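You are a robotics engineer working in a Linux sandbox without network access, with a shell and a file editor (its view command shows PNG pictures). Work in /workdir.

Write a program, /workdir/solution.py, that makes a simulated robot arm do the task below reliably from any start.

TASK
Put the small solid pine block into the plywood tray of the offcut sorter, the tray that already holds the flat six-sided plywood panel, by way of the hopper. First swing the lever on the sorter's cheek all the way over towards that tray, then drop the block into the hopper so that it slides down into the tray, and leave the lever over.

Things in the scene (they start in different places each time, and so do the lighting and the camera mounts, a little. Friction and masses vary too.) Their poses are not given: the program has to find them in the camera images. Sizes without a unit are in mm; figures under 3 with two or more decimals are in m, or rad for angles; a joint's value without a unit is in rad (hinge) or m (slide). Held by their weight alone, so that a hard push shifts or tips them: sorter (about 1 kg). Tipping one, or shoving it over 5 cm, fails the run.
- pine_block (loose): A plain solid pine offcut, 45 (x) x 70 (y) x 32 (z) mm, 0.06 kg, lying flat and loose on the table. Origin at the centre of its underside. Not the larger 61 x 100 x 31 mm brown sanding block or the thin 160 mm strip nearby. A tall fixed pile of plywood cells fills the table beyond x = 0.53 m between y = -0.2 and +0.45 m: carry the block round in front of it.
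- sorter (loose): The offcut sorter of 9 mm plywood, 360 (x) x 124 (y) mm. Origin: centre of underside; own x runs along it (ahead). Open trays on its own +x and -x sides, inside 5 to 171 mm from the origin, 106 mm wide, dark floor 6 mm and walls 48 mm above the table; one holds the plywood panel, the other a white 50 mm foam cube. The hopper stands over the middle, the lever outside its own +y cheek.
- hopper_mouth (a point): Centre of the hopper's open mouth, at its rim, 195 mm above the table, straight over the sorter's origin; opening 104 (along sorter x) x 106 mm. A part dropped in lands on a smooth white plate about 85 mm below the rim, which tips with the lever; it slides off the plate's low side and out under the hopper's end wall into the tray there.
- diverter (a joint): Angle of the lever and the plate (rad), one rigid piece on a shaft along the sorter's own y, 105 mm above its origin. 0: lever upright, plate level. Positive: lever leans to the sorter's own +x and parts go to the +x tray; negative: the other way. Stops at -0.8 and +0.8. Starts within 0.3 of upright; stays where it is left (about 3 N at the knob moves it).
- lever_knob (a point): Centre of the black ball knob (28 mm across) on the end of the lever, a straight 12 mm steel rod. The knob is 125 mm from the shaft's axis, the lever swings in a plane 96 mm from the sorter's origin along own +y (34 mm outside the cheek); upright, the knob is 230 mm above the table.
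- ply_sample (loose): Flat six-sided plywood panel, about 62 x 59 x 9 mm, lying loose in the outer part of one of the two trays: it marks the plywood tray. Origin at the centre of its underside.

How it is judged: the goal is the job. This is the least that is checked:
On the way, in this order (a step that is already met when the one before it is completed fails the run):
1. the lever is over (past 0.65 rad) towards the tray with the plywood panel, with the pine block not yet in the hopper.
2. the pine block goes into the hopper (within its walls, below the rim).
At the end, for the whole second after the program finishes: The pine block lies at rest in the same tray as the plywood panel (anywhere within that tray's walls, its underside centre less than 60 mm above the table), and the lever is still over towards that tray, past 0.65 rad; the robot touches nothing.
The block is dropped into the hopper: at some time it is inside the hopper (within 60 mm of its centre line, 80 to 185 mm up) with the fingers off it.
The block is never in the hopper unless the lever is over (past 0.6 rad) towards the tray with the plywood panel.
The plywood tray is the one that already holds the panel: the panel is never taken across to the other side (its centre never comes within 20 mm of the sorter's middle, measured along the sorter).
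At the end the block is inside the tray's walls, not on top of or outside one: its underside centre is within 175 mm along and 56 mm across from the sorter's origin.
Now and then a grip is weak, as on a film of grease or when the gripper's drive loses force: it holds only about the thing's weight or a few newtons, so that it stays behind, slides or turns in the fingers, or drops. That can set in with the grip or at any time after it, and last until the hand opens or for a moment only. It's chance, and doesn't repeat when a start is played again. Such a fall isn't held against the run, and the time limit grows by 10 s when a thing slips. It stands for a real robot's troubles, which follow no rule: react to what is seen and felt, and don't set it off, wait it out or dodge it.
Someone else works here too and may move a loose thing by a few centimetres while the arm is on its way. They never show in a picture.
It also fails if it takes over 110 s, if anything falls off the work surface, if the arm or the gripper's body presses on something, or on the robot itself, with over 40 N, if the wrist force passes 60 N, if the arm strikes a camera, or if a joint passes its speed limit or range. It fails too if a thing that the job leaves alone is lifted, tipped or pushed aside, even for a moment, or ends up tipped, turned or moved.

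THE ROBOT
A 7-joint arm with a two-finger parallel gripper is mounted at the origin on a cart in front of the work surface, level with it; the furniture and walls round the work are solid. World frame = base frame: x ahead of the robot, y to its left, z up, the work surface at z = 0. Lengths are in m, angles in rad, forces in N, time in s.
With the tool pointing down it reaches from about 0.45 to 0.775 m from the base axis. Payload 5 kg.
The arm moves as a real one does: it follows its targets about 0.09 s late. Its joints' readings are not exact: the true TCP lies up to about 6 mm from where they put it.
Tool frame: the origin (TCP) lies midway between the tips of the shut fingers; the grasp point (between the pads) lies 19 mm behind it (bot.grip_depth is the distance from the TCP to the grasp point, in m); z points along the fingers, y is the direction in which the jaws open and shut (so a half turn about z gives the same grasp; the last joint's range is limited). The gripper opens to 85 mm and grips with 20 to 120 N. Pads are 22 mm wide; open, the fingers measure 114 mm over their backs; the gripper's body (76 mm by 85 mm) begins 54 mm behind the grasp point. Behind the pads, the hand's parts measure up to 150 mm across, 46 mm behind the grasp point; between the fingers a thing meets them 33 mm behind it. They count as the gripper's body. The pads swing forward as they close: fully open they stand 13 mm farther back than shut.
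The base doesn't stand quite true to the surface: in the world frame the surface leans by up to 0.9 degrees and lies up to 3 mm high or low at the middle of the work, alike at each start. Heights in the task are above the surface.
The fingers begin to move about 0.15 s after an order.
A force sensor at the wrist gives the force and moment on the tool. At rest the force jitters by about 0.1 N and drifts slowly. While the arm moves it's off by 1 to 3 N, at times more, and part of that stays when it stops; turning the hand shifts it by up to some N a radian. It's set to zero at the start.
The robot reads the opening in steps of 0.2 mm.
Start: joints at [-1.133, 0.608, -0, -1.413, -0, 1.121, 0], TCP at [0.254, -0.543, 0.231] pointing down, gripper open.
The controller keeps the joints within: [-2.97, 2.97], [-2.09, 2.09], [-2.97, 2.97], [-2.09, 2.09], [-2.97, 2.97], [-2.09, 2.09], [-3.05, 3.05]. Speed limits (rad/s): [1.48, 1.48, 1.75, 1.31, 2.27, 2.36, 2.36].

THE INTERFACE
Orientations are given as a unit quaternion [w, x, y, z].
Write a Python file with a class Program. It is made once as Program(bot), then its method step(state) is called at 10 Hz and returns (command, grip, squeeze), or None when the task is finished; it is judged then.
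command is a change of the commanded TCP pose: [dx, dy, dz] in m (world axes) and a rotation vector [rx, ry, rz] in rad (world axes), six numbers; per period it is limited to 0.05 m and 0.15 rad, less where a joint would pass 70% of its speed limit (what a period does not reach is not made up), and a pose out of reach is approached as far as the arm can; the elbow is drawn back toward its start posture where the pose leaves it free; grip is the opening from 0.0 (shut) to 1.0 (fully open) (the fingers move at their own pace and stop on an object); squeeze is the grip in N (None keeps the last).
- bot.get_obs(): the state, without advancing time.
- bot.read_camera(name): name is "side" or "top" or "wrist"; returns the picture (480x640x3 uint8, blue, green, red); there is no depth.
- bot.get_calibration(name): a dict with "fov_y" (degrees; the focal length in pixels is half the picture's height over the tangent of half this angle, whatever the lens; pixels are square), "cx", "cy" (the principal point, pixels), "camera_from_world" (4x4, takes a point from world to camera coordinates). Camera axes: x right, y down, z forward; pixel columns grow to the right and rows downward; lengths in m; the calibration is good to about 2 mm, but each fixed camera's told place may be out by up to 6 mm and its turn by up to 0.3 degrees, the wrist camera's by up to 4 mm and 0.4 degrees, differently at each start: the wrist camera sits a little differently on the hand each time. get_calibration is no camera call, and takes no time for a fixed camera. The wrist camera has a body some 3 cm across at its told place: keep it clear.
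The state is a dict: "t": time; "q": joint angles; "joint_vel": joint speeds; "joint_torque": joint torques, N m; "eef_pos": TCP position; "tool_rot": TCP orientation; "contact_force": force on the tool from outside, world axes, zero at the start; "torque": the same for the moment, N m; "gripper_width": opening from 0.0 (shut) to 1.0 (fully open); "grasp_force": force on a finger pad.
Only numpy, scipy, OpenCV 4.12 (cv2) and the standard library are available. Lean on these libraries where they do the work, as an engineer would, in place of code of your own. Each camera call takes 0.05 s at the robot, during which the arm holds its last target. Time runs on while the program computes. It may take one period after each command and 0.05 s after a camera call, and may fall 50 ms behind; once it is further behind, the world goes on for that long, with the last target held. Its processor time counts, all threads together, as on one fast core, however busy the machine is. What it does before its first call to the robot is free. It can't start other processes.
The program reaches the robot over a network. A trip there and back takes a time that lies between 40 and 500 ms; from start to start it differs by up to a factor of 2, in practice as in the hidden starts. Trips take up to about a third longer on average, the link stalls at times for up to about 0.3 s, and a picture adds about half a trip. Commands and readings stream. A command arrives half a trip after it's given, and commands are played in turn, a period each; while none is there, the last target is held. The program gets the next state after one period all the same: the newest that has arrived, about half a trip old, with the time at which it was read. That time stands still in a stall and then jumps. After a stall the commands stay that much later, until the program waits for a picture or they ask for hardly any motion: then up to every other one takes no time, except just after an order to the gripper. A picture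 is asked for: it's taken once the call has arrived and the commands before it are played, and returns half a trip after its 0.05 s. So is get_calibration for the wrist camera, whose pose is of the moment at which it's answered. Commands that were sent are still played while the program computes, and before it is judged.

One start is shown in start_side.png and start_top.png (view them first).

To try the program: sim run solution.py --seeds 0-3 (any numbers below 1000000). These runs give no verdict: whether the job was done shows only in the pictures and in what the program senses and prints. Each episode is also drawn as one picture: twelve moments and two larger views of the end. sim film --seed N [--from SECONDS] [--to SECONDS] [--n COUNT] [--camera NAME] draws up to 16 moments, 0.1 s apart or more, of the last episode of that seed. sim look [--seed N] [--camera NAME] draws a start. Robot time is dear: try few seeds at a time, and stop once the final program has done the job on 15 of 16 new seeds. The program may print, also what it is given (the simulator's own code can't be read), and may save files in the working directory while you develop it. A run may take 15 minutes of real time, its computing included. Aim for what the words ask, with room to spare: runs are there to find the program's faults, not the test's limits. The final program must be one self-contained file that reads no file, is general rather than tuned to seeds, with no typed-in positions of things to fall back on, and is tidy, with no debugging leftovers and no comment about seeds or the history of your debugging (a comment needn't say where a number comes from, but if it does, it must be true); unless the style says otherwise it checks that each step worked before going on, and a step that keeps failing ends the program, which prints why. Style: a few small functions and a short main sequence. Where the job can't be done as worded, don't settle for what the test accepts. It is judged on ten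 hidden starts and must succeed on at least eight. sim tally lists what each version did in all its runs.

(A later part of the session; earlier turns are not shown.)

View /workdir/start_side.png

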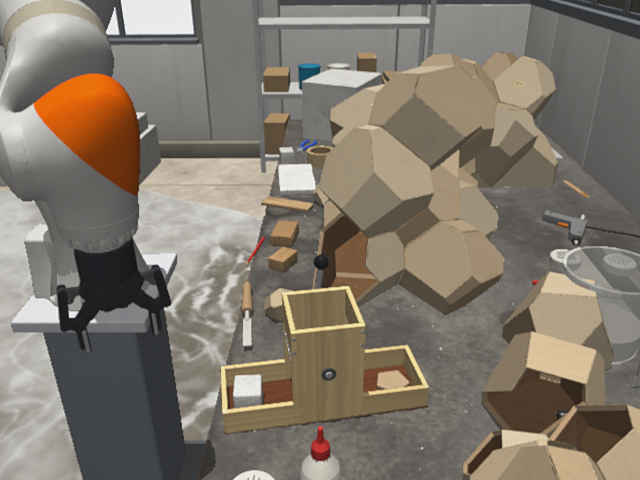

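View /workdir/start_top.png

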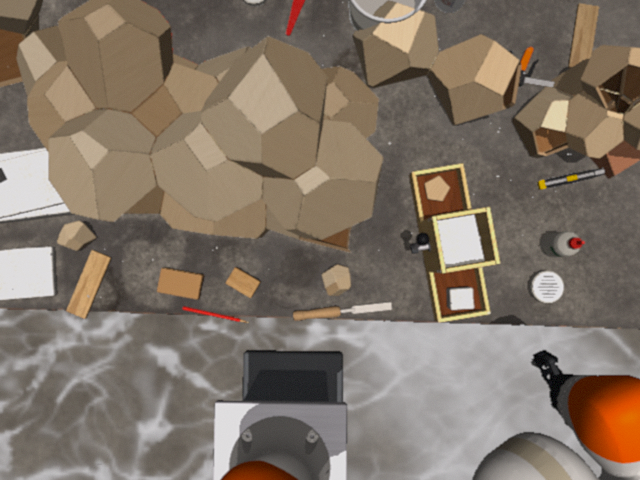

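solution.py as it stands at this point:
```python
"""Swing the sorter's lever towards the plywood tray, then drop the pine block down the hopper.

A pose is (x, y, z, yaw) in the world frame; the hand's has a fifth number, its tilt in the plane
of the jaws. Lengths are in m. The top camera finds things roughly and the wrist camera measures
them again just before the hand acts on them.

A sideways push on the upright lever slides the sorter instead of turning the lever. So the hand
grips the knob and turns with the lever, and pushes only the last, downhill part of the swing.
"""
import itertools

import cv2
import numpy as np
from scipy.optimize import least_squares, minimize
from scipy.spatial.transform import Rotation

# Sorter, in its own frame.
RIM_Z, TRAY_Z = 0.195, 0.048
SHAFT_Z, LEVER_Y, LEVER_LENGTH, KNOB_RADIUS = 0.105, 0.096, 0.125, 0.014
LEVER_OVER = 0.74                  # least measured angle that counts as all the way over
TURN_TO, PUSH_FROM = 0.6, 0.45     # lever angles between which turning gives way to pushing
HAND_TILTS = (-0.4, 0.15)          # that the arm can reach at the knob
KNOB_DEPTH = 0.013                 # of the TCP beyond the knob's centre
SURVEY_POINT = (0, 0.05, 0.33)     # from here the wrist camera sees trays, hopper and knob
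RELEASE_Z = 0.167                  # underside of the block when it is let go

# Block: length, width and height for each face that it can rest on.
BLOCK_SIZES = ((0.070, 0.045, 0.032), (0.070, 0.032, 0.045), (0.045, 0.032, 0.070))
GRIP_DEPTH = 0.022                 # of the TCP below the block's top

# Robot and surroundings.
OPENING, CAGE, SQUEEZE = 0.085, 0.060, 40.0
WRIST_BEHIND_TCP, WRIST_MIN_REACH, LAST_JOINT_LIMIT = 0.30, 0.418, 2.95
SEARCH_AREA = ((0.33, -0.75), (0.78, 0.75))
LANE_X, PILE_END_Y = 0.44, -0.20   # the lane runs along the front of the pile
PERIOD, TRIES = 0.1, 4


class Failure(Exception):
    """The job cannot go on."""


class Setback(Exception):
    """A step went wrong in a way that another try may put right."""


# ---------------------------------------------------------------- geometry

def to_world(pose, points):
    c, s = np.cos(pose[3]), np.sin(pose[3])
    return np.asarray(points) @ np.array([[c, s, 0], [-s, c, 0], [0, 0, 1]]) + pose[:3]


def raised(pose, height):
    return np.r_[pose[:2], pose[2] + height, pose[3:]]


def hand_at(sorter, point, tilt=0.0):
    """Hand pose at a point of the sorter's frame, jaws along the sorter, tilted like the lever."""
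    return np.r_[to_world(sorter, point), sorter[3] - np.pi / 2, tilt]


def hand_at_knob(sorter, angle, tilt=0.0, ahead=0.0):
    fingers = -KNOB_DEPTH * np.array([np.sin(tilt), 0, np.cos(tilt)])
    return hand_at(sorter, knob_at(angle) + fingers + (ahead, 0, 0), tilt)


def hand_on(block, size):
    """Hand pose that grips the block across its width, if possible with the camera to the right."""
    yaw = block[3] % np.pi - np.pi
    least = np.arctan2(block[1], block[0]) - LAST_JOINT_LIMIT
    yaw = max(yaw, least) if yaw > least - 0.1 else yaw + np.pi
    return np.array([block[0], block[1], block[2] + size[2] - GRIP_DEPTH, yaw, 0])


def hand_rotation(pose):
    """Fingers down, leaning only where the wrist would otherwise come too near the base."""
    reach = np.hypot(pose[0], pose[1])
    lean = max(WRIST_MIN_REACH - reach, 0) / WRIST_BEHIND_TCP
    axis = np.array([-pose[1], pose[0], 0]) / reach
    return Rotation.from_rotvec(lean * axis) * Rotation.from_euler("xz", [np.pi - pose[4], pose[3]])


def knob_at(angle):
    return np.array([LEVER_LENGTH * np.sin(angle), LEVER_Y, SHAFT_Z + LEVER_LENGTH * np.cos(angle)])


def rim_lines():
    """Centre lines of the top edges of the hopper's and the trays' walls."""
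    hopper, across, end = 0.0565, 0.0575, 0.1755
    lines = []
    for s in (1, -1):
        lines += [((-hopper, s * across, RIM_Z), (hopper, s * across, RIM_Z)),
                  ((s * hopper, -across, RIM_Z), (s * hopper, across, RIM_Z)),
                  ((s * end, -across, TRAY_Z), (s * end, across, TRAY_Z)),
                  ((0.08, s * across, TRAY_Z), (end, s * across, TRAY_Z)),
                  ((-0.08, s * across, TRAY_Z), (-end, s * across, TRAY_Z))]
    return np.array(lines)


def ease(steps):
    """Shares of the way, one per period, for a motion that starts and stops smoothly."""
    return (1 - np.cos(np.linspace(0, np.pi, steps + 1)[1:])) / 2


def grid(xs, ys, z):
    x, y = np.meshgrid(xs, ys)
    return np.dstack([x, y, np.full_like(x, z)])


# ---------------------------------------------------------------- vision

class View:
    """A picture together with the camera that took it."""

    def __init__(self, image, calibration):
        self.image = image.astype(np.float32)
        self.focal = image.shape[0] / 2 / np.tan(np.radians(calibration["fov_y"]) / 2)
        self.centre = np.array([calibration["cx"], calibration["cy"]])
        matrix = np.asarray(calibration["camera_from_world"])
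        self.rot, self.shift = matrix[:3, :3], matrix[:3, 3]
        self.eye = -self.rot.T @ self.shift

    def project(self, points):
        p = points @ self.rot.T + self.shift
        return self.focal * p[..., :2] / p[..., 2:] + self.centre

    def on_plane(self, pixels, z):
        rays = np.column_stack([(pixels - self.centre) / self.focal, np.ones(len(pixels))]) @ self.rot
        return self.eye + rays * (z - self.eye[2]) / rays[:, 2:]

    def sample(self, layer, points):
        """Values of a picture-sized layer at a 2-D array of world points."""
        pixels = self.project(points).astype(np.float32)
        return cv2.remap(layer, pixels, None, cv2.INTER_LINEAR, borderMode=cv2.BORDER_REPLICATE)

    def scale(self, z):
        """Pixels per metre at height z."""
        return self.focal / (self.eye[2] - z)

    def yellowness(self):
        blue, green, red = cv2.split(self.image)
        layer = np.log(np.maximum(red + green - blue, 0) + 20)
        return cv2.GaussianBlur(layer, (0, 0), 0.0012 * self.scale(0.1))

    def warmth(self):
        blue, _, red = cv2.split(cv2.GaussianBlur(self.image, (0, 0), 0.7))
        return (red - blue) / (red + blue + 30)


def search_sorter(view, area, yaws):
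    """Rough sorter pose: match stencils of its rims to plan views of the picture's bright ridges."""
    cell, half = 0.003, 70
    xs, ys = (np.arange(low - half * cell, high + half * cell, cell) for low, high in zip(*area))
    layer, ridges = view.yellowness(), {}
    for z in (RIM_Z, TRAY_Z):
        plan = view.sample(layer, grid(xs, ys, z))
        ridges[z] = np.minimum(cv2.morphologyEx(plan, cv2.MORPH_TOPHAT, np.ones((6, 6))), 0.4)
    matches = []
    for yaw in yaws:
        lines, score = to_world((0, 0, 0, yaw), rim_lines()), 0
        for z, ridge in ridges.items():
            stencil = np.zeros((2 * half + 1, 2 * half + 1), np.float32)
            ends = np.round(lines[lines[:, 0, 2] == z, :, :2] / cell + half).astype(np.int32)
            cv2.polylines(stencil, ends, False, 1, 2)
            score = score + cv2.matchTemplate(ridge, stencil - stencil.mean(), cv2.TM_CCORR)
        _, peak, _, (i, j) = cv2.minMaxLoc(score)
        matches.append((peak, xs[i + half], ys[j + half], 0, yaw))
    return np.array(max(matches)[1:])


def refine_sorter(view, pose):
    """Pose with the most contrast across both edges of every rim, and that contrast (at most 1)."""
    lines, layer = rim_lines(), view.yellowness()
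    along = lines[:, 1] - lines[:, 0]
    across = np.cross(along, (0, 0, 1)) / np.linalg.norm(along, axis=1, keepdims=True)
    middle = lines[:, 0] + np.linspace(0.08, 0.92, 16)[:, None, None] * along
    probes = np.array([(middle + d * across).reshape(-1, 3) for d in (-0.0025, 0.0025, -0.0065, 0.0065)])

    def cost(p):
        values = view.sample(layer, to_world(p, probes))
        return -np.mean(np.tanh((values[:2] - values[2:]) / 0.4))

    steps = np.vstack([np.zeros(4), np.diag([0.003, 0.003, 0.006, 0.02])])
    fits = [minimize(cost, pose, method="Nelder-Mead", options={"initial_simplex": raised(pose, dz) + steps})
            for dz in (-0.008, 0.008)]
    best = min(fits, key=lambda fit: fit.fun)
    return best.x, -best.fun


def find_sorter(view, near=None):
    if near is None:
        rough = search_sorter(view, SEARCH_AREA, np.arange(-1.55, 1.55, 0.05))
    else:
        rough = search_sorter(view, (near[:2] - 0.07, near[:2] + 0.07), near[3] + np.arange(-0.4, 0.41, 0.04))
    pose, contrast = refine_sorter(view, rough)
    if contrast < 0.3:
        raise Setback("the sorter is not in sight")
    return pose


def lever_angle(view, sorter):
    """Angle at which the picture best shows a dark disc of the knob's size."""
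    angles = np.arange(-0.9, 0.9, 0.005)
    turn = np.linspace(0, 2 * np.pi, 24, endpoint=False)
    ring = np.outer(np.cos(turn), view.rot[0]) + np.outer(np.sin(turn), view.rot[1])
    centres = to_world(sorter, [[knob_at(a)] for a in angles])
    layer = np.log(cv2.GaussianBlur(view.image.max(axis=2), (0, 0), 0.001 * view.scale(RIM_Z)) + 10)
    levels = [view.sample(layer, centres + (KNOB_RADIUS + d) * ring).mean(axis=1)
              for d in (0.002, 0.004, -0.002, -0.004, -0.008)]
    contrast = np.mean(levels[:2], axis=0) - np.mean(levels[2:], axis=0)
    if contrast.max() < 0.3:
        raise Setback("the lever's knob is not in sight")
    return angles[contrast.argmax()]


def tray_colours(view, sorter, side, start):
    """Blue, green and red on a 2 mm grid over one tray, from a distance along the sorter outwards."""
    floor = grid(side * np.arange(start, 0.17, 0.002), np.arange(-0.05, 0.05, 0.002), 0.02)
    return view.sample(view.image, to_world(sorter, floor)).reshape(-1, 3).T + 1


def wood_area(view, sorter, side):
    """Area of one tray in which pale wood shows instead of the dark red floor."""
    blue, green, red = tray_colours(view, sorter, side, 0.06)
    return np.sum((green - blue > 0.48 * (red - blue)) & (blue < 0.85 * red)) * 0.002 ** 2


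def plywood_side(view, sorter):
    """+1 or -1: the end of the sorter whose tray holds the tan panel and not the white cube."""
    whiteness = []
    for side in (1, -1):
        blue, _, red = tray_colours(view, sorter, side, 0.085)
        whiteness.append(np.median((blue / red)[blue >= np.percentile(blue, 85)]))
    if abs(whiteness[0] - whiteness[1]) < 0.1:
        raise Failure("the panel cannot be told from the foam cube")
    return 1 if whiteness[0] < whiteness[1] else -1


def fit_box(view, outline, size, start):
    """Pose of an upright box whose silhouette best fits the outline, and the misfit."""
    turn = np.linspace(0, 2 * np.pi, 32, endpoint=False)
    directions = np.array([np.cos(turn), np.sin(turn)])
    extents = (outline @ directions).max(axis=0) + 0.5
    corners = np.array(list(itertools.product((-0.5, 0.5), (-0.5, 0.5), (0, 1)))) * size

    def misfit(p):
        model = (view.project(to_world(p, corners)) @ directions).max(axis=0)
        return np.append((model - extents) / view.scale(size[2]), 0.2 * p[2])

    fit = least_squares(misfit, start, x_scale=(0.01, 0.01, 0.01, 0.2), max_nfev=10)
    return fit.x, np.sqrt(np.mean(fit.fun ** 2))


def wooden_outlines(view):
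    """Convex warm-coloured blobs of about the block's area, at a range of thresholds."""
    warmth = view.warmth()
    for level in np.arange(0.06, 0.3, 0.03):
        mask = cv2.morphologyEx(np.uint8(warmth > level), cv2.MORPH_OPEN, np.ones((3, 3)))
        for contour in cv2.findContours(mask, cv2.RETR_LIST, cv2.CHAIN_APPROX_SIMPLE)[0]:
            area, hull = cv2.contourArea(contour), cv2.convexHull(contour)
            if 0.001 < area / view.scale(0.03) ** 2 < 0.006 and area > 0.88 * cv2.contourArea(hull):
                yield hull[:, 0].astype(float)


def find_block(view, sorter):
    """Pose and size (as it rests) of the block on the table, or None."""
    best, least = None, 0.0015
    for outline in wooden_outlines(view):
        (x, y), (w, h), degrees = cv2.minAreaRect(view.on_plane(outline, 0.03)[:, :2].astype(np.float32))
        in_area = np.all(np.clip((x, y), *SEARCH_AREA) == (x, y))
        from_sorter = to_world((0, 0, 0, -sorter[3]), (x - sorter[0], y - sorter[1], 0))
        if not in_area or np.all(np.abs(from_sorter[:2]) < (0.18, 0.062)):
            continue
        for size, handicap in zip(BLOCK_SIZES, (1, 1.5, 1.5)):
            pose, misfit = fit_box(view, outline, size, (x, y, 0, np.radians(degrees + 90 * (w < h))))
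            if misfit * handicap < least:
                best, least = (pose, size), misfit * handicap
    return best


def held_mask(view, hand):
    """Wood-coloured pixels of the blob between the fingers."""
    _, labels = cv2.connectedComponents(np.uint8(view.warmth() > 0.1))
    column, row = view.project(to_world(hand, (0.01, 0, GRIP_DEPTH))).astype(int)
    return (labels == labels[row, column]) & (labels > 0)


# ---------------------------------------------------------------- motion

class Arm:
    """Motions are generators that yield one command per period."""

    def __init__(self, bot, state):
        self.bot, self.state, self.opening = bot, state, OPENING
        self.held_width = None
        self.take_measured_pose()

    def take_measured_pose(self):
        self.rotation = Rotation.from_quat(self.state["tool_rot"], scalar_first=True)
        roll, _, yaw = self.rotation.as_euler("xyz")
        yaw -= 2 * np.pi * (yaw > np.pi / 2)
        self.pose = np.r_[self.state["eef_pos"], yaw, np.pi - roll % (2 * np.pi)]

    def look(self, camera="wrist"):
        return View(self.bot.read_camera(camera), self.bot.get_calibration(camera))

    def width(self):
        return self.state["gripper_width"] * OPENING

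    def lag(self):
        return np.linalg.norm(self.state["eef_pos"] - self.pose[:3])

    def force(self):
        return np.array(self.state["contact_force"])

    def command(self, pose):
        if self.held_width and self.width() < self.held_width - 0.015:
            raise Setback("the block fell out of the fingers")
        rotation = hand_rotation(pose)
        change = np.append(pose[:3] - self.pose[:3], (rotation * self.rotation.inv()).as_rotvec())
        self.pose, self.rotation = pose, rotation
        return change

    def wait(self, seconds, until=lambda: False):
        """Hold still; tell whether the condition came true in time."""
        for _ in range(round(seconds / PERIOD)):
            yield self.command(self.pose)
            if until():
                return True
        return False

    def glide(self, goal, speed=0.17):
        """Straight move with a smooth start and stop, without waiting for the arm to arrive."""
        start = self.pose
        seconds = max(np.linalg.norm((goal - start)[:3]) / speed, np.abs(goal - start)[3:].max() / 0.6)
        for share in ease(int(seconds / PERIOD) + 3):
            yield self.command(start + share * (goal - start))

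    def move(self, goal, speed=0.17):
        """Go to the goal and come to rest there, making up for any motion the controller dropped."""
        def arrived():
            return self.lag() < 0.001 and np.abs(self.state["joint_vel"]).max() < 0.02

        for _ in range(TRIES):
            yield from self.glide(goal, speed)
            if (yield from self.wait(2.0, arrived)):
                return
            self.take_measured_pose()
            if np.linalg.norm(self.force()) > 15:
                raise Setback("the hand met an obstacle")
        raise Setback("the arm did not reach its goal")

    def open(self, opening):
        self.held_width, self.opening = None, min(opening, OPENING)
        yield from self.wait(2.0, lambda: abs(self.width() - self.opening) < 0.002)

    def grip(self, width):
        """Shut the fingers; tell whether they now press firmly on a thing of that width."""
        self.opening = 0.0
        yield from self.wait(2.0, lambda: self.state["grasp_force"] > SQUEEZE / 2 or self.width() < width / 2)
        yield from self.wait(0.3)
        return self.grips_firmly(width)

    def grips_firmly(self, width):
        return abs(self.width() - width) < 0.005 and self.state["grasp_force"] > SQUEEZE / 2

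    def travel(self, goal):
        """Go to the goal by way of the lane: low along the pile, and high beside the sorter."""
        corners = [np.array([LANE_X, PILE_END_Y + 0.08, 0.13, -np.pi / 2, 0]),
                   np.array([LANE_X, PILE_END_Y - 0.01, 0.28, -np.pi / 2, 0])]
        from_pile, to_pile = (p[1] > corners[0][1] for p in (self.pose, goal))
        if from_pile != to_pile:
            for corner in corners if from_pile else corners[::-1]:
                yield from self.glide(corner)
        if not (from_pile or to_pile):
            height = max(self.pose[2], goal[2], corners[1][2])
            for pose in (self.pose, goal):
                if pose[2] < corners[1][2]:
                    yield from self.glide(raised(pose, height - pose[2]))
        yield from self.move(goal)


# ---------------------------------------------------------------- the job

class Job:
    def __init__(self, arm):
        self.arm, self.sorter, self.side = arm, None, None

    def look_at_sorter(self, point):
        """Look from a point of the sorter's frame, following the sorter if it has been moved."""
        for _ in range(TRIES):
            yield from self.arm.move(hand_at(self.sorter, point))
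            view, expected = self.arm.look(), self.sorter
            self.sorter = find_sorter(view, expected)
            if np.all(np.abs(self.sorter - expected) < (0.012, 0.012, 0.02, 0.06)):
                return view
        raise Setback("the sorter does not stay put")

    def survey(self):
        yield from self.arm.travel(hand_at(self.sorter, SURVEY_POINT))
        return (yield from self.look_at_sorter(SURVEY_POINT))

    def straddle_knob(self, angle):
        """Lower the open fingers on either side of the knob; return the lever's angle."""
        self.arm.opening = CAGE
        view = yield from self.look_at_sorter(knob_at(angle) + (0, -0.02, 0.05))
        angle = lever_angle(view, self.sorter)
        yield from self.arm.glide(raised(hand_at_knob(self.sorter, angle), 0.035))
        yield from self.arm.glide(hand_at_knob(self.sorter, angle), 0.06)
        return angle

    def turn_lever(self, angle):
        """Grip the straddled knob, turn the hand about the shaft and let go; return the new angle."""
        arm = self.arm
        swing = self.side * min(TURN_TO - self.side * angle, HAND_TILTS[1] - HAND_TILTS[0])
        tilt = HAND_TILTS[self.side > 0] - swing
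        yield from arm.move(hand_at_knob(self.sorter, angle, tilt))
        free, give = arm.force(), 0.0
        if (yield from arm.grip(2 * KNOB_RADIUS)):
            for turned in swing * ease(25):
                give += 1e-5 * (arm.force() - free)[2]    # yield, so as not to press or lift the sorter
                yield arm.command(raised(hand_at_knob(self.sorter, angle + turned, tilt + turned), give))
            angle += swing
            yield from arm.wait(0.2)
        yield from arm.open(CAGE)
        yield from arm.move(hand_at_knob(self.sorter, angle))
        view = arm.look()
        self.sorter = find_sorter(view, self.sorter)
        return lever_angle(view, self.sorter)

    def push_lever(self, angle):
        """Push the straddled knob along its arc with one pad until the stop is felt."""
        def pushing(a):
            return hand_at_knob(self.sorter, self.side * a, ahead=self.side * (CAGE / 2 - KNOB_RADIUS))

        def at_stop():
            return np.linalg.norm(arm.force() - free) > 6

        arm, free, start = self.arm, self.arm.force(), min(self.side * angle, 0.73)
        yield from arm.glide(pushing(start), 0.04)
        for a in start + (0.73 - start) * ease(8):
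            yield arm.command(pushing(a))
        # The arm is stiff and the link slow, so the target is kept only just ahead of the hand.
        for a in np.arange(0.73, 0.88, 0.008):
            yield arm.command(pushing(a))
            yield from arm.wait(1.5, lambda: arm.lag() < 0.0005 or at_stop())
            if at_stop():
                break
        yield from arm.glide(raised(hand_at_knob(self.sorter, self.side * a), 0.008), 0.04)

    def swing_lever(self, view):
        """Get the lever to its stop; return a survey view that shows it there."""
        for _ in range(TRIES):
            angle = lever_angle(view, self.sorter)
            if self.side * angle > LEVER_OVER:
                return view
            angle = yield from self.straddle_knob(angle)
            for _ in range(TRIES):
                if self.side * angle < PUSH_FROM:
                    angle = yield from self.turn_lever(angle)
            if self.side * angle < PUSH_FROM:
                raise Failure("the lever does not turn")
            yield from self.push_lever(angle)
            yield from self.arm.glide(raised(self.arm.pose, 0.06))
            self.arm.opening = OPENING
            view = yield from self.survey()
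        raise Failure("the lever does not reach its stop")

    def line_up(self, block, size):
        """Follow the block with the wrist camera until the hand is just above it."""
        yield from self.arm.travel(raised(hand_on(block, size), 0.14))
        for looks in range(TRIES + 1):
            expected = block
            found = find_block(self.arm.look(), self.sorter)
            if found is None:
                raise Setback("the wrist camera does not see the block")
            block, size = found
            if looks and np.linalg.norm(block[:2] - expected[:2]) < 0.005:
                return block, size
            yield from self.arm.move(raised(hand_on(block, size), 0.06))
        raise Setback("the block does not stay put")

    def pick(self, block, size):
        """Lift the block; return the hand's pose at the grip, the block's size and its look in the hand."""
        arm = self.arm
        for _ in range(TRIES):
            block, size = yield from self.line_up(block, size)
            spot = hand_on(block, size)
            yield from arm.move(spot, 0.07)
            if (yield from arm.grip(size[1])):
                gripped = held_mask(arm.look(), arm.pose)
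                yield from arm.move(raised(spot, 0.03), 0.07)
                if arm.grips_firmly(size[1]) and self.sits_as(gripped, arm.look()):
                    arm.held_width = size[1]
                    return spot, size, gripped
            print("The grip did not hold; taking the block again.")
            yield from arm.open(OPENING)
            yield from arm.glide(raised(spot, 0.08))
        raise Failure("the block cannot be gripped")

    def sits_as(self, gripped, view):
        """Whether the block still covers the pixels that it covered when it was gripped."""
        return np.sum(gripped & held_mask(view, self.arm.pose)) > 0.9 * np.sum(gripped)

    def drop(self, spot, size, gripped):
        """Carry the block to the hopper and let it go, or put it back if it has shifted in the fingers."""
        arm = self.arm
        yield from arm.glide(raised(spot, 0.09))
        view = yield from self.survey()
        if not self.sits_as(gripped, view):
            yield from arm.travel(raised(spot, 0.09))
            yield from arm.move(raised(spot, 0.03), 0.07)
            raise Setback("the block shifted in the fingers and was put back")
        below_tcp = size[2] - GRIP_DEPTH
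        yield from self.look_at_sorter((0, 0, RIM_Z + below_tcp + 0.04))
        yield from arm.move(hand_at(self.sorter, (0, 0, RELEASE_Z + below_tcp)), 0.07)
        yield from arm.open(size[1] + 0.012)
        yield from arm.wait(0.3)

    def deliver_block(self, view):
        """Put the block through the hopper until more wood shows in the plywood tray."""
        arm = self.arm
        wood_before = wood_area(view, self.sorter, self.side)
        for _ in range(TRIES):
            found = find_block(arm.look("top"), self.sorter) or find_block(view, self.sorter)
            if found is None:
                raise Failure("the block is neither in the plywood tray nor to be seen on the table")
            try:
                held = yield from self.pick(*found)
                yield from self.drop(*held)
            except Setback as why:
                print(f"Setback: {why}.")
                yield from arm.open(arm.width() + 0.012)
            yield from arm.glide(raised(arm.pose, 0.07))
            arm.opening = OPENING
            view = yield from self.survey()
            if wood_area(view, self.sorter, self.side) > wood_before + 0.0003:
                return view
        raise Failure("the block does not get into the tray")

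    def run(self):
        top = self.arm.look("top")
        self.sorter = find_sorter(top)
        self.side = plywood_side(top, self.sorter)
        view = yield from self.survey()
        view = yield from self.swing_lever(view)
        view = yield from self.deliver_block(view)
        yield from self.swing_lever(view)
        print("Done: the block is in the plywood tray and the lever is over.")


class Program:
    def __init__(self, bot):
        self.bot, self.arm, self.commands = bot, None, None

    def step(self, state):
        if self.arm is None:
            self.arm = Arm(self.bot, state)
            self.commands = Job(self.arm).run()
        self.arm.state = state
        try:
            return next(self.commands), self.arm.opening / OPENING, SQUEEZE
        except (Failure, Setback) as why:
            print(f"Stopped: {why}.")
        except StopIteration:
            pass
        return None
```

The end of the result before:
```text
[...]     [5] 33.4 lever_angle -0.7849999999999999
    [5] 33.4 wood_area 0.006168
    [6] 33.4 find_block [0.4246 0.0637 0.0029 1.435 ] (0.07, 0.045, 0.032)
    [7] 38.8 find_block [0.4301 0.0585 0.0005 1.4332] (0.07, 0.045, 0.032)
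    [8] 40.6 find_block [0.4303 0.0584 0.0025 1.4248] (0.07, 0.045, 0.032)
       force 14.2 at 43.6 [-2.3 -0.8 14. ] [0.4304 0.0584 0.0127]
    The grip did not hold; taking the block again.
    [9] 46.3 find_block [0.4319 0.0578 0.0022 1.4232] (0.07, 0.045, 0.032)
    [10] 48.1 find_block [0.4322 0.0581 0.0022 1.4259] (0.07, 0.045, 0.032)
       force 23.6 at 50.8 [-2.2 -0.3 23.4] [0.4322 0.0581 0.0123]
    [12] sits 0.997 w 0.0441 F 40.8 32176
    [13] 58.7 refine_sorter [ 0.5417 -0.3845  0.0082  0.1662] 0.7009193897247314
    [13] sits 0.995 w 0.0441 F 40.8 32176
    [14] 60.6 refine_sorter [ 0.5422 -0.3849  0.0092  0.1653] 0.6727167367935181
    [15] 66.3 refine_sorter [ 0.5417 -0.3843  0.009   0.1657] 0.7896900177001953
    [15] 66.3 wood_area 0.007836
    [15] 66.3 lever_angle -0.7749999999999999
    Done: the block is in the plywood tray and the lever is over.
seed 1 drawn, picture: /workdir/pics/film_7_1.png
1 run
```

```bash
cd /workdir; python3 - <<'E'
s=open('solution.py').read()
s=s.replace('''    def cost(p):
        values = view.sample(layer, to_world(p, probes))
''','''    probes = probes[:, view.shows(to_world(pose, probes)).all(axis=0)]
    if probes.shape[1] < 30:
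        return pose, 0.0

    def cost(p):
        values = view.sample(layer, to_world(p, probes))
''').replace('''-0.0065, 0.0065)])

    probes''','''-0.0065, 0.0065)])
    probes''')
s=s.replace('''    def on_plane(''','''    def shows(self, points):
        pixels = self.project(points)
        return np.all((pixels >= 0) & (pixels < self.image.shape[1::-1]), axis=-1)

    def on_plane(''')
s=s.replace("swing * ease(25)","swing * ease(10 + int(25 * abs(swing)))").replace("np.arange(0.73, 0.88, 0.008)","np.arange(0.73, 0.89, 0.01)")
open('solution.py','w').write(s)
E
cat >> dbg.py <<'E'
_gf=Arm.grips_firmly
def _g(self,w):
    r=_gf(self,w)
    if not r: print('   NOT FIRM',self.state['t'],self.width(),self.state['grasp_force'])
    return r
Arm.grips_firmly=_g
E
cat solution.py dbg.py > dev.py; sim run dev.py --seeds 2-5
```

```text
seed 2: ran (67.93 s, 1.04 s of it while the program computed)
  peaks (forces smoothed over 0.04 s; joint_speed as a share of its limit): {'wrist_N': 11.53, 'joint_speed': 0.57}; upsets: ['pine_block was moved 19 mm at 37.9 s']
  printed:
    tag 179921955429
    [0] 0.0 refine_sorter [ 0.536  -0.4275  0.0062 -0.1628] 0.810345470905304
    [0] 0.0 plywood_side -1
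    [1] 4.5 refine_sorter [ 0.5272 -0.4253  0.009  -0.1768] 0.8271663784980774
    [1] 4.5 lever_angle 0.11500000000000099
    [2] 6.3 refine_sorter [ 0.5275 -0.4253  0.009  -0.1751] 0.8021300435066223
    [2] 6.3 lever_angle 0.11500000000000099
    [3] 15.0 refine_sorter [ 0.5259 -0.4252  0.0103 -0.1691] 0.7021344304084778
    [3] 15.0 lever_angle -0.4199999999999996
       force 8.3 at 17.5 [-3.5  1.2  7.5] [ 0.4946 -0.3225  0.2168]
    [4] 21.5 refine_sorter [ 0.5255 -0.4248  0.0103 -0.1647] 0.6308520436286926
    [4] 21.5 lever_angle -0.5899999999999997
    [5] 31.8 refine_sorter [ 0.5235 -0.4233  0.0085 -0.1618] 0.7948272824287415
    [5] 31.8 lever_angle -0.7749999999999999
    [5] 31.8 wood_area 0.006004
    [6] 31.8 find_block [ 0.4418  0.302  -0.0059  1.8219] (0.07, 0.045, 0.032)
    RESYNC 40.5667 [-0. -0. -0.] [ 0.5476  0.5952  0.0702 -1.6991 -0.0524  0.8491  1.9602]
    [7] 41.2 find_block [ 0.4506  0.2912 -0.0018  1.8138] (0.07, 0.045, 0.032)
    [8] 43.1 find_block [ 0.4511  0.2918 -0.001   1.8163] (0.07, 0.045, 0.032)
       force 7.1 at 46.1 [-1.2 -0.4  7. ] [0.4513 0.2919 0.0092]
    [10] sits 0.998 w 0.0441 F 40.8 31470
    RESYNC 56.9667 [-0.  0. -0.] [-0.5837  0.6498 -0.0548 -1.0637  0.0335  1.429   1.1005]
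    [11] 57.8 refine_sorter [ 0.5235 -0.4236  0.0078 -0.162 ] 0.7394841909408569
    [11] sits 0.997 w 0.0441 F 40.8 31470
    [12] 59.7 refine_sorter [ 0.5243 -0.4241  0.0088 -0.1633] 0.705842137336731
    [13] 65.7 refine_sorter [ 0.5236 -0.4236  0.0088 -0.1632] 0.8053013682365417
    [13] 65.7 wood_area 0.006927999999999999
    [13] 65.7 lever_angle -0.7749999999999999
    Done: the block is in the plywood tray and the lever is over.
seed 3: ran (16.56 s, 0.49 s of it while the program computed)
  peaks (forces smoothed over 0.04 s; joint_speed as a share of its limit): {'wrist_N': 5.32, 'joint_speed': 0.37}
  printed:
    tag 179921955416
    [0] 0.0 refine_sorter [ 0.5257 -0.4388  0.0073  0.0368] 0.7649485468864441
    [0] 0.0 plywood_side -1
    [1] 4.3 refine_sorter [ 0.5216 -0.4327  0.0108  0.0235] 0.6637790203094482
    [1] 4.3 lever_angle 0.06000000000000083
    [2] 6.0 refine_sorter [ 0.5214 -0.4329  0.0107  0.0236] 0.7033994197845459
    [2] 6.0 lever_angle 0.06000000000000083
    [3] 14.4 refine_sorter [ 0.5111 -0.4063 -0.0061  0.1989] 0.15354958176612854
    Stopped: the sorter is not in sight.
seed 4: ran (66.53 s, 1.07 s of it while the program computed)
  peaks (forces smoothed over 0.04 s; joint_speed as a share of its limit): {'wrist_N': 12.0, 'joint_speed': 0.63}
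  printed:
    tag 179921955412
    [0] 0.0 refine_sorter [ 0.5516 -0.4134 -0.0016 -0.1696] 0.8152660131454468
    [0] 0.0 plywood_side -1
    [1] 4.7 refine_sorter [ 0.5561 -0.4151  0.0055 -0.1735] 0.8421613574028015
    [1] 4.7 lever_angle 0.18000000000000094
    [2] 6.5 refine_sorter [ 0.5564 -0.4156  0.006  -0.1736] 0.7865613102912903
    [2] 6.5 lever_angle 0.17500000000000104
    [3] 14.8 refine_sorter [ 0.5542 -0.4151  0.0049 -0.1672] 0.7690456509590149
    [3] 14.8 lever_angle -0.35499999999999954
    [4] 21.0 refine_sorter [ 0.5541 -0.4158  0.0094 -0.1622] 0.7263460159301758
    [4] 21.0 lever_angle -0.6049999999999998
       force 12.0 at 27.2 [ 4.5  0.4 11.1] [ 0.4643 -0.304   0.1872]
    [5] 30.8 refine_sorter [ 0.5525 -0.4141  0.0051 -0.1624] 0.8160014152526855
    [5] 30.8 lever_angle -0.7849999999999999
    [5] 30.8 wood_area 0.005788
    [6] 30.8 find_block [ 0.4557  0.2772 -0.0067  2.2036] (0.07, 0.045, 0.032)
    RESYNC 39.3667 [-0.  0. -0.] [ 0.4719  0.5943  0.1004 -1.7053 -0.0751  0.8457  1.543 ]
    [7] 41.0 find_block [ 0.4578  0.273  -0.0038  2.1671] (0.07, 0.045, 0.032)
    [8] 42.8 find_block [ 0.4579  0.2734 -0.004   2.1659] (0.07, 0.045, 0.032)
    [10] sits 0.998 w 0.0441 F 40.8 31637
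    RESYNC 55.8583 [-0.  0. -0.] [-0.5456  0.7035 -0.063  -0.9831  0.041   1.4561  1.1349]
    [11] 56.9 refine_sorter [ 0.5526 -0.4142  0.0049 -0.1625] 0.7358585000038147
    [11] sits 0.996 w 0.0441 F 40.8 31637
    [12] 58.8 refine_sorter [ 0.5527 -0.4146  0.0057 -0.1629] 0.6847918033599854
    [13] 64.5 refine_sorter [ 0.5528 -0.414   0.0051 -0.1631] 0.8152979016304016
    [13] 64.5 wood_area 0.006575999999999999
    [13] 64.5 lever_angle -0.7849999999999999
    Done: the block is in the plywood tray and the lever is over.
seed 5: ran (50.36 s, 1.07 s of it while the program computed)
  peaks (forces smoothed over 0.04 s; joint_speed as a share of its limit): {'wrist_N': 13.14, 'joint_speed': 0.6}
  printed:
    tag 179921955422
    [0] 0.0 refine_sorter [ 0.5515 -0.3959 -0.001  -0.0865] 0.84557044506073
    [0] 0.0 plywood_side 1
    [1] 4.6 refine_sorter [ 0.5483 -0.398   0.0061 -0.0988] 0.9017074704170227
    [1] 4.6 lever_angle 0.29500000000000115
    [2] 6.3 refine_sorter [ 0.5487 -0.3983  0.0071 -0.0985] 0.7843992114067078
    [2] 6.3 lever_angle 0.29500000000000115
    [3] 13.9 refine_sorter [ 0.5488 -0.3948  0.0011 -0.1205] 0.833543062210083
    [3] 13.9 lever_angle 0.5600000000000013
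       force 8.1 at 18.3 [-3.   0.6  7.5] [ 0.662  -0.3119  0.1836]
       force 11.2 at 18.4 [-3.4  0.5 10.6] [ 0.6624 -0.3119  0.1833]
    [4] 22.0 refine_sorter [ 0.5483 -0.3981  0.0063 -0.0986] 0.881676971912384
    [4] 22.0 lever_angle 0.8050000000000014
    [4] 22.0 wood_area 0.005448
    [5] 22.0 find_block [ 0.4477  0.0446 -0.0067  1.5469] (0.07, 0.045, 0.032)
    [6] 27.6 find_block [ 0.4445  0.0424 -0.0008  1.5546] (0.07, 0.045, 0.032)
    [7] 29.4 find_block [0.445  0.042  0.0008 1.5495] (0.07, 0.045, 0.032)
       force 11.7 at 32.4 [-0.8 -0.5 11.7] [0.4452 0.0421 0.011 ]
    [9] sits 0.999 w 0.0441 F 40.8 30610
    [10] 40.5 refine_sorter [ 0.5483 -0.3983  0.0053 -0.0991] 0.8004827499389648
    [10] sits 0.997 w 0.0441 F 40.8 30610
    [11] 42.4 refine_sorter [ 0.5489 -0.3987  0.0071 -0.0982] 0.705681324005127
    [12] 48.2 refine_sorter [ 0.5485 -0.3981  0.006  -0.0987] 0.8778132200241089
    [12] 48.2 wood_area 0.007116
    [12] 48.2 lever_angle 0.8050000000000014
    Done: the block is in the plywood tray and the lever is over.
seed 2 drawn, picture: /workdir/pics/film_11_2.png
seed 3 drawn, picture: /workdir/pics/film_11_3.png
seed 4 drawn, picture: /workdir/pics/film_11_4.png
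seed 5 drawn, picture: /workdir/pics/film_11_5.png
4 run
```

```bash
cd /workdir; cat > pick.py <<'E'
import sys,glob,pickle,cv2,numpy as np
ims=[]
for a in sys.argv[1:]:
    t,n=a.split(':');fs=sorted(glob.glob(f'data/v*{t}_*'));f=fs[int(n)]
    im=pickle.load(open(f,'rb'))[0].copy();cv2.putText(im,f[5:],(5,470),0,.6,(0,255,0),2);ims.append(im)
while len(ims)%4:ims.append(ims[0]*0)
m=np.vstack([np.hstack(ims[i:i+4]) for i in range(0,len(ims),4)]);cv2.imwrite('m1.png',cv2.resize(m,None,fx=.75,fy=.75,interpolation=cv2.INTER_AREA))
E
python3 pick.py 55416:2 55416:3 55422:3 55429:4 46402:-1 55429:-1 55412:-1 55422:-1
```

View /workdir/m1.png

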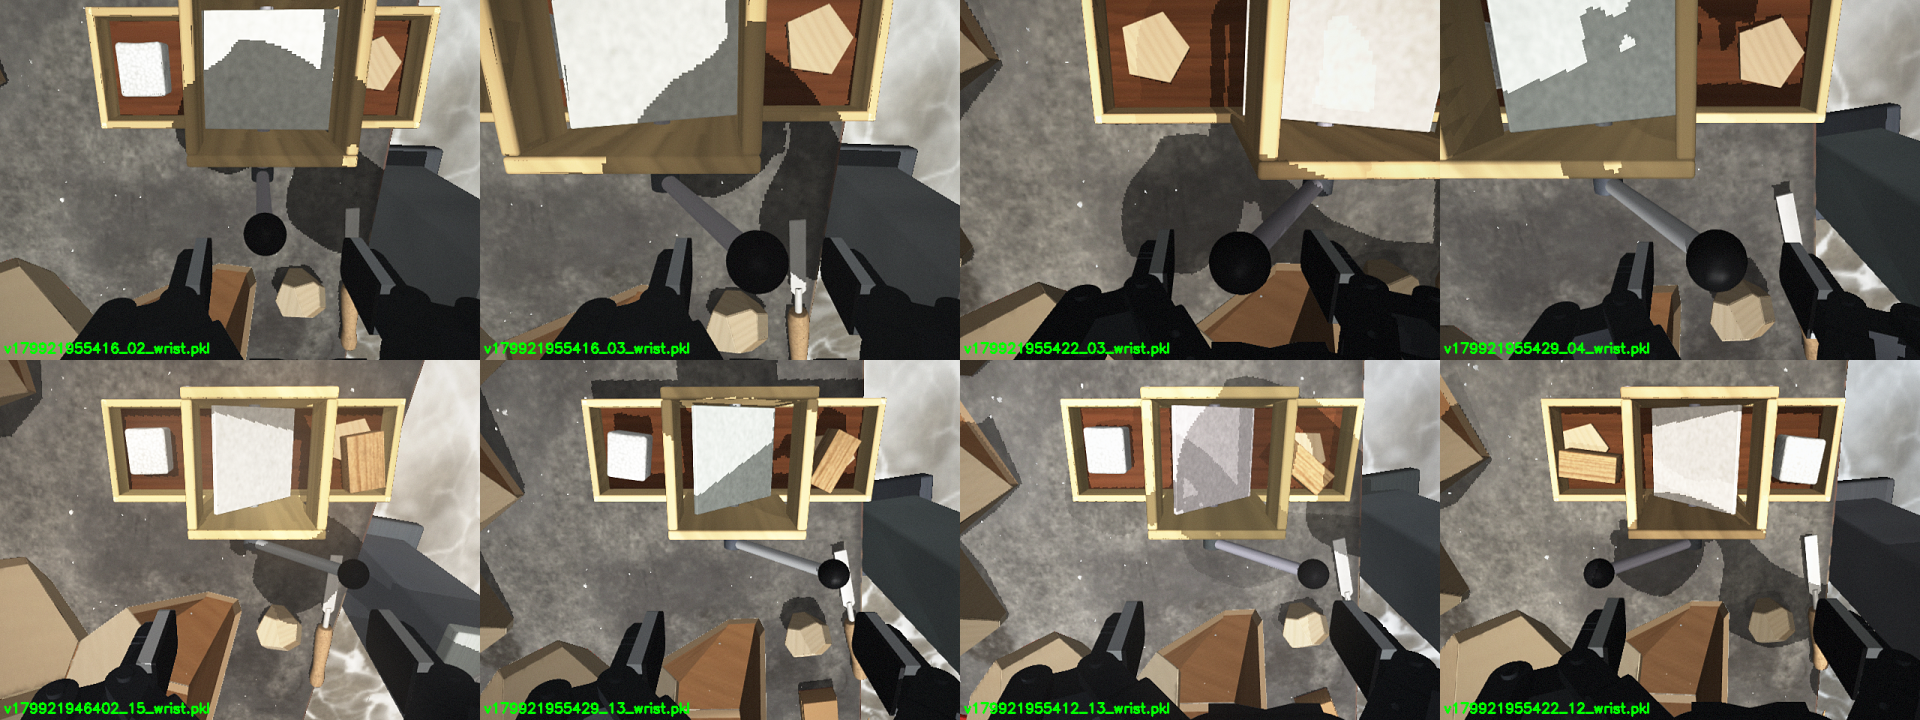

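```bash
cd /workdir; python3 - <<'E'
s=open('solution.py').read()
def rep(a,b,new):
    global s
    i=s.index(a);j=s.index(b,i);s=s[:i]+new+s[j:]
def sub(a,b):
    global s
    assert a in s,a
    s=s.replace(a,b)
rep('def find_sorter','def lever_angle','''def find_sorter(view, near=None):
    """Pose of the sorter, anywhere in the search area or near a pose that it had before."""
    if near is None:
        starts = [search_sorter(view, SEARCH_AREA, np.arange(-1.55, 1.55, 0.05))]
    else:
        area = (near[:2] - 0.07, near[:2] + 0.07)
        starts = [near, search_sorter(view, area, near[3] + np.arange(-0.4, 0.41, 0.04))]
    pose, contrast = max((refine_sorter(view, start) for start in starts), key=lambda fit: fit[1])
    if contrast < 0.35:
        raise Setback("the sorter is not in sight")
    return pose


def same_place(pose, other):
    return np.all(np.abs(pose - other) < (0.012, 0.012, 0.02, 0.06))


''')
sub("np.all(np.abs(self.sorter - expected) < (0.012, 0.012, 0.02, 0.06))","same_place(self.sorter, expected)")
sub('''        self.sorter = find_sorter(view, self.sorter)
        return lever_angle(view, self.sorter)
''','''        seen = find_sorter(view, self.sorter)
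        if not same_place(seen, self.sorter):
            raise Setback("the sorter moved with the lever")
        return lever_angle(view, seen)
''')
sub('''            return self.lag() < 0.001 and np.abs(self.state["joint_vel"]).max() < 0.02
''','''            measured = Rotation.from_quat(self.state["tool_rot"], scalar_first=True)
            return self.lag() < 0.0006 and (measured * self.rotation.inv()).magnitude() < 0.004
''')
rep('    def swing_lever','    def line_up','''    def swing_lever(self, view):
        """Get the lever to its stop; return a survey view that shows it there."""
        for _ in range(TRIES):
            angle = lever_angle(view, self.sorter)
            if self.side * angle > LEVER_OVER:
                return view
            try:
                angle = yield from self.straddle_knob(angle)
                for _ in range(2):
                    if self.side * angle < PUSH_FROM:
                        angle = yield from self.turn_lever(angle)
                if self.side * angle >= PUSH_FROM:
                    yield from self.push_lever(angle)
            except Setback as why:
                print(f"Trying the lever again: {why}.")
            view = yield from self.withdraw(CAGE)
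        raise Failure("the lever does not reach its stop")

''')
sub('''    def straddle_knob''','''    def withdraw(self, opening):
        """Let go of anything held, rise clear of it and survey the sorter."""
        yield from self.arm.open(opening)
        yield from self.arm.glide(raised(self.arm.pose, np.clip(SURVEY_POINT[2] - self.arm.pose[2], 0, 0.07)))
        self.arm.opening = OPENING
        return (yield from self.survey())

    def straddle_knob''')
rep('    def drop(','    def run(','''    def lower_into_hopper(self, spot, size, gripped):
        yield from self.arm.glide(raised(spot, 0.09))
        view = yield from self.survey()
        if not self.sits_as(gripped, view):
            raise Setback("the block shifted in the fingers")
        below_tcp = size[2] - GRIP_DEPTH
        yield from self.look_at_sorter((0, 0, RIM_Z + below_tcp + 0.04))
        yield from self.arm.move(hand_at(self.sorter, (0, 0, RELEASE_Z + below_tcp)), 0.07)

    def put_back(self, spot):
        """Return to just above where the block was picked, with room for it to hang low."""
        self.arm.held_width = None
        yield from self.arm.travel(raised(spot, 0.09))
        yield from self.arm.move(raised(spot, 0.03), 0.07)

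    def deliver_block(self, view):
        """Put the block through the hopper until more wood shows in the plywood tray."""
        arm = self.arm
        wood_before = wood_area(view, self.sorter, self.side)
        for _ in range(TRIES):
            found = find_block(arm.look("top"), self.sorter) or find_block(view, self.sorter)
            if found is None:
                raise Failure("the block is neither in the plywood tray nor to be seen on the table")
            try:
                spot, size, gripped = yield from self.pick(*found)
                yield from self.lower_into_hopper(spot, size, gripped)
            except Setback as why:
                print(f"Trying the block again: {why}.")
                if arm.held_width and not arm.has_lost_hold():
                    yield from self.put_back(spot)
            view = yield from self.withdraw(arm.width() + 0.012)
            if wood_area(view, self.sorter, self.side) > wood_before + 0.0003:
                return view
        raise Failure("the block does not get into the tray")

''')
sub('''    def command(self, pose):
        if self.held_width and self.width() < self.held_width - 0.015:''','''    def has_lost_hold(self):
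        return self.held_width is not None and self.width() < self.held_width - 0.015

    def command(self, pose):
        if self.has_lost_hold():''')
open('solution.py','w').write(s)
E
cat solution.py dbg.py > dev.py; sim run dev.py --seeds 6-11 | grep -v refine_sorter
```

```text
seed 6: ran (57.43 s, 1.14 s of it while the program computed)
  peaks (forces smoothed over 0.04 s; joint_speed as a share of its limit): {'wrist_N': 10.17, 'joint_speed': 0.6}
  printed:
    tag 179921967320
    [0] 0.0 plywood_side 1
    [1] 4.5 lever_angle 0.29500000000000115
    [2] 6.3 lever_angle 0.29000000000000103
    [3] 13.8 lever_angle 0.5600000000000013
    [4] 25.6 lever_angle 0.8000000000000015
    [4] 25.6 wood_area 0.005364
    [5] 25.6 find_block [0.4528 0.3068 0.0095 1.1378] (0.07, 0.045, 0.032)
    [6] 33.0 find_block [0.4528 0.3122 0.0015 1.1556] (0.07, 0.045, 0.032)
    [7] 35.0 find_block [0.4529 0.3122 0.0025 1.156 ] (0.07, 0.045, 0.032)
       force 7.5 at 37.9 [ 0.2 -0.6  7.4] [0.4531 0.3123 0.0127]
    [9] sits 1.000 w 0.0439 F 40.7 31549
    [10] sits 0.998 w 0.0439 F 40.8 31549
    [12] 55.2 wood_area 0.00654
    [12] 55.2 lever_angle 0.8050000000000014
    Done: the block is in the plywood tray and the lever is over.
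seed 7: ran (57.56 s, 1.18 s of it while the program computed)
  peaks (forces smoothed over 0.04 s; joint_speed as a share of its limit): {'wrist_N': 11.54, 'joint_speed': 0.59}
  printed:
    tag 179921967322
    [0] 0.0 plywood_side -1
    [1] 4.7 lever_angle -0.01999999999999924
    [2] 6.5 lever_angle -0.024999999999999245
    [3] 15.1 lever_angle -0.5649999999999997
    [4] 26.1 lever_angle -0.7899999999999999
    [4] 26.1 wood_area 0.005652
    [5] 26.1 find_block [ 0.4417  0.2912 -0.004   2.0019] (0.07, 0.045, 0.032)
    [6] 33.2 find_block [ 0.4392  0.2911 -0.001   1.9705] (0.07, 0.045, 0.032)
    [7] 35.1 find_block [0.4397 0.2914 0.0001 1.9762] (0.07, 0.045, 0.032)
       force 8.7 at 38.0 [-0.3 -0.1  8.7] [0.4399 0.2915 0.0103]
    [9] sits 0.998 w 0.0441 F 40.8 32102
    [10] sits 0.996 w 0.0441 F 40.7 32102
    [12] 55.3 wood_area 0.007111999999999999
    [12] 55.3 lever_angle -0.7899999999999999
    Done: the block is in the plywood tray and the lever is over.
seed 8: ran (64.22 s, 1.16 s of it while the program computed)
  peaks (forces smoothed over 0.04 s; joint_speed as a share of its limit): {'wrist_N': 12.38, 'joint_speed': 0.53}; upsets: ['pine_block was moved 16 mm at 38.5 s']
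  printed:
    tag 179921967320
    [0] 0.0 plywood_side 1
    [1] 4.9 lever_angle -0.16999999999999937
    [2] 7.0 lever_angle -0.16499999999999937
    [3] 15.6 lever_angle 0.3400000000000011
       force 7.1 at 18.0 [1.1 2.  6.7] [ 0.5642 -0.2831  0.2189]
    [4] 21.8 lever_angle 0.5950000000000014
       force 9.9 at 28.6 [-3.5 -0.4  9.2] [ 0.6265 -0.2768  0.1875]
    [5] 32.4 lever_angle 0.8100000000000015
    [5] 32.4 wood_area 0.005384
    [6] 32.4 find_block [0.4525 0.2775 0.0016 1.6706] (0.07, 0.045, 0.032)
    [7] 39.5 find_block [ 0.4617  0.2935 -0.0013  1.6848] (0.07, 0.045, 0.032)
    [8] 41.5 find_block [0.4624 0.2926 0.0022 1.688 ] (0.07, 0.045, 0.032)
       force 8.4 at 44.5 [-0.  -0.1  8.4] [0.4626 0.2927 0.0124]
    [10] sits 0.999 w 0.0441 F 40.8 30449
    [11] sits 0.996 w 0.0441 F 40.8 30449
    [13] 61.9 wood_area 0.0066879999999999995
    [13] 61.9 lever_angle 0.8050000000000014
    Done: the block is in the plywood tray and the lever is over.
seed 9: ran (60.45 s, 1.07 s of it while the program computed)
  peaks (forces smoothed over 0.04 s; joint_speed as a share of its limit): {'wrist_N': 11.74, 'joint_speed': 0.59}; upsets: ['pine_block was moved 22 mm at 33.3 s']
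  printed:
    tag 179921967331
    [0] 0.0 plywood_side 1
    [1] 4.7 lever_angle 0.21000000000000096
    [2] 6.7 lever_angle 0.20500000000000085
       force 8.9 at 10.7 [1.1 0.8 8.8] [ 0.5704 -0.3325  0.2264]
    [3] 14.9 lever_angle 0.5550000000000014
       force 9.1 at 22.6 [-4.3 -0.3  8. ] [ 0.6488 -0.3246  0.1879]
    [4] 26.6 lever_angle 0.8000000000000015
    [4] 26.6 wood_area 0.005771999999999999
    [5] 26.6 find_block [0.4674 0.3139 0.0003 1.8566] (0.07, 0.045, 0.032)
    [6] 34.3 find_block [ 0.4368  0.2994 -0.0013  1.8468] (0.07, 0.045, 0.032)
    [7] 36.4 find_block [ 0.4376  0.3004 -0.0006  1.8459] (0.07, 0.045, 0.032)
       force 17.2 at 39.7 [-0.8 -0.5 17.1] [0.4377 0.3004 0.0095]
    [9] sits 0.996 w 0.0441 F 40.8 32601
    [10] sits 0.991 w 0.0441 F 40.8 32601
    [12] 58.0 wood_area 0.006823999999999999
    [12] 58.0 lever_angle 0.8000000000000015
    Done: the block is in the plywood tray and the lever is over.
seed 10: ran (67.84 s, 1.15 s of it while the program computed)
  peaks (forces smoothed over 0.04 s; joint_speed as a share of its limit): {'wrist_N': 10.89, 'joint_speed': 0.63}
  printed:
    tag 179921973544
    [0] 0.0 plywood_side -1
    [1] 4.4 lever_angle 0.15500000000000103
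    [2] 6.1 lever_angle 0.16000000000000092
    [3] 14.3 lever_angle -0.36499999999999955
    [4] 20.5 lever_angle -0.5949999999999998
       force 10.1 at 26.3 [ 4.3 -0.4  9.2] [ 0.4696 -0.3227  0.1863]
    [5] 30.0 lever_angle -0.7849999999999999
    [5] 30.0 wood_area 0.006016
    [6] 30.0 find_block [0.4543 0.3283 0.0017 1.9073] (0.07, 0.045, 0.032)
    [7] 37.3 find_block [ 0.4545  0.3268 -0.0006  1.9093] (0.07, 0.045, 0.032)
    [8] 39.1 find_block [ 0.4544  0.3273 -0.0011  1.9065] (0.07, 0.045, 0.032)
       force 9.2 at 41.8 [-1.1 -0.8  9.1] [0.4545 0.3274 0.0091]
       NOT FIRM 42.0833 0.04448067915690866 16.08027935028076
    The grip did not hold; taking the block again.
    [9] 44.5 find_block [ 0.4559  0.3284 -0.0031  1.9096] (0.07, 0.045, 0.032)
    [10] 46.2 find_block [ 0.4562  0.3283 -0.0016  1.9081] (0.07, 0.045, 0.032)
       force 12.0 at 48.9 [ 0.7  0.4 11.9] [0.4563 0.3283 0.0086]
    [12] sits 0.999 w 0.0441 F 40.7 31459
    [13] sits 0.997 w 0.0441 F 40.7 31459
    [15] 65.8 wood_area 0.007532
    [15] 65.8 lever_angle -0.7849999999999999
    Done: the block is in the plywood tray and the lever is over.
seed 11: ran (75.66 s, 1.2 s of it while the program computed)
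  peaks (forces smoothed over 0.04 s; joint_speed as a share of its limit): {'wrist_N': 16.83, 'joint_speed': 0.57}
  printed:
    tag 179921973691
    [0] 0.0 plywood_side 1
    [1] 4.5 lever_angle -0.12499999999999933
    [2] 6.6 lever_angle -0.11999999999999933
       force 9.5 at 11.1 [-2.1  1.4  9.2] [ 0.5309 -0.3156  0.2248]
    [3] 15.7 lever_angle 0.3800000000000011
    [4] 22.0 lever_angle 0.6000000000000013
       force 8.1 at 27.9 [-3.2  0.5  7.5] [ 0.6428 -0.338   0.1877]
    [5] 31.8 lever_angle 0.8050000000000014
    [5] 31.8 wood_area 0.005416
    [6] 31.8 find_block [0.417  0.3101 0.0038 1.5603] (0.07, 0.045, 0.032)
    [7] 39.3 find_block [ 0.4232  0.3147 -0.0014  1.5769] (0.07, 0.045, 0.032)
    [8] 41.4 find_block [ 0.4239  0.315  -0.0007  1.5811] (0.07, 0.045, 0.032)
       force 18.0 at 44.6 [-0.5  0.1 18. ] [0.4239 0.315  0.0094]
       NOT FIRM 46.9667 0.04448067915690866 17.487753331661224
    The grip did not hold; taking the block again.
    [10] 49.5 find_block [ 0.421   0.3176 -0.0001  1.5385] (0.07, 0.045, 0.032)
    [11] 51.6 find_block [ 0.4221  0.3183 -0.0009  1.5422] (0.07, 0.045, 0.032)
       force 46.7 at 54.7 [-4.9 -3.8 46.3] [0.4221 0.3183 0.0091]
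    [13] sits 0.999 w 0.0441 F 40.8 31635
    [14] sits 0.998 w 0.0441 F 40.8 31635
    [16] 73.2 wood_area 0.008772
    [16] 73.2 lever_angle 0.8050000000000014
    Done: the block is in the plywood tray and the lever is over.
seed 6 drawn, picture: /workdir/pics/film_17_6.png
seed 7 drawn, picture: /workdir/pics/film_17_7.png
seed 8 drawn, picture: /workdir/pics/film_17_8.png
seed 9 drawn, picture: /workdir/pics/film_17_9.png
seed 10 drawn, picture: /workdir/pics/film_17_10.png
seed 11 drawn, picture: /workdir/pics/film_17_11.png
6 run
```

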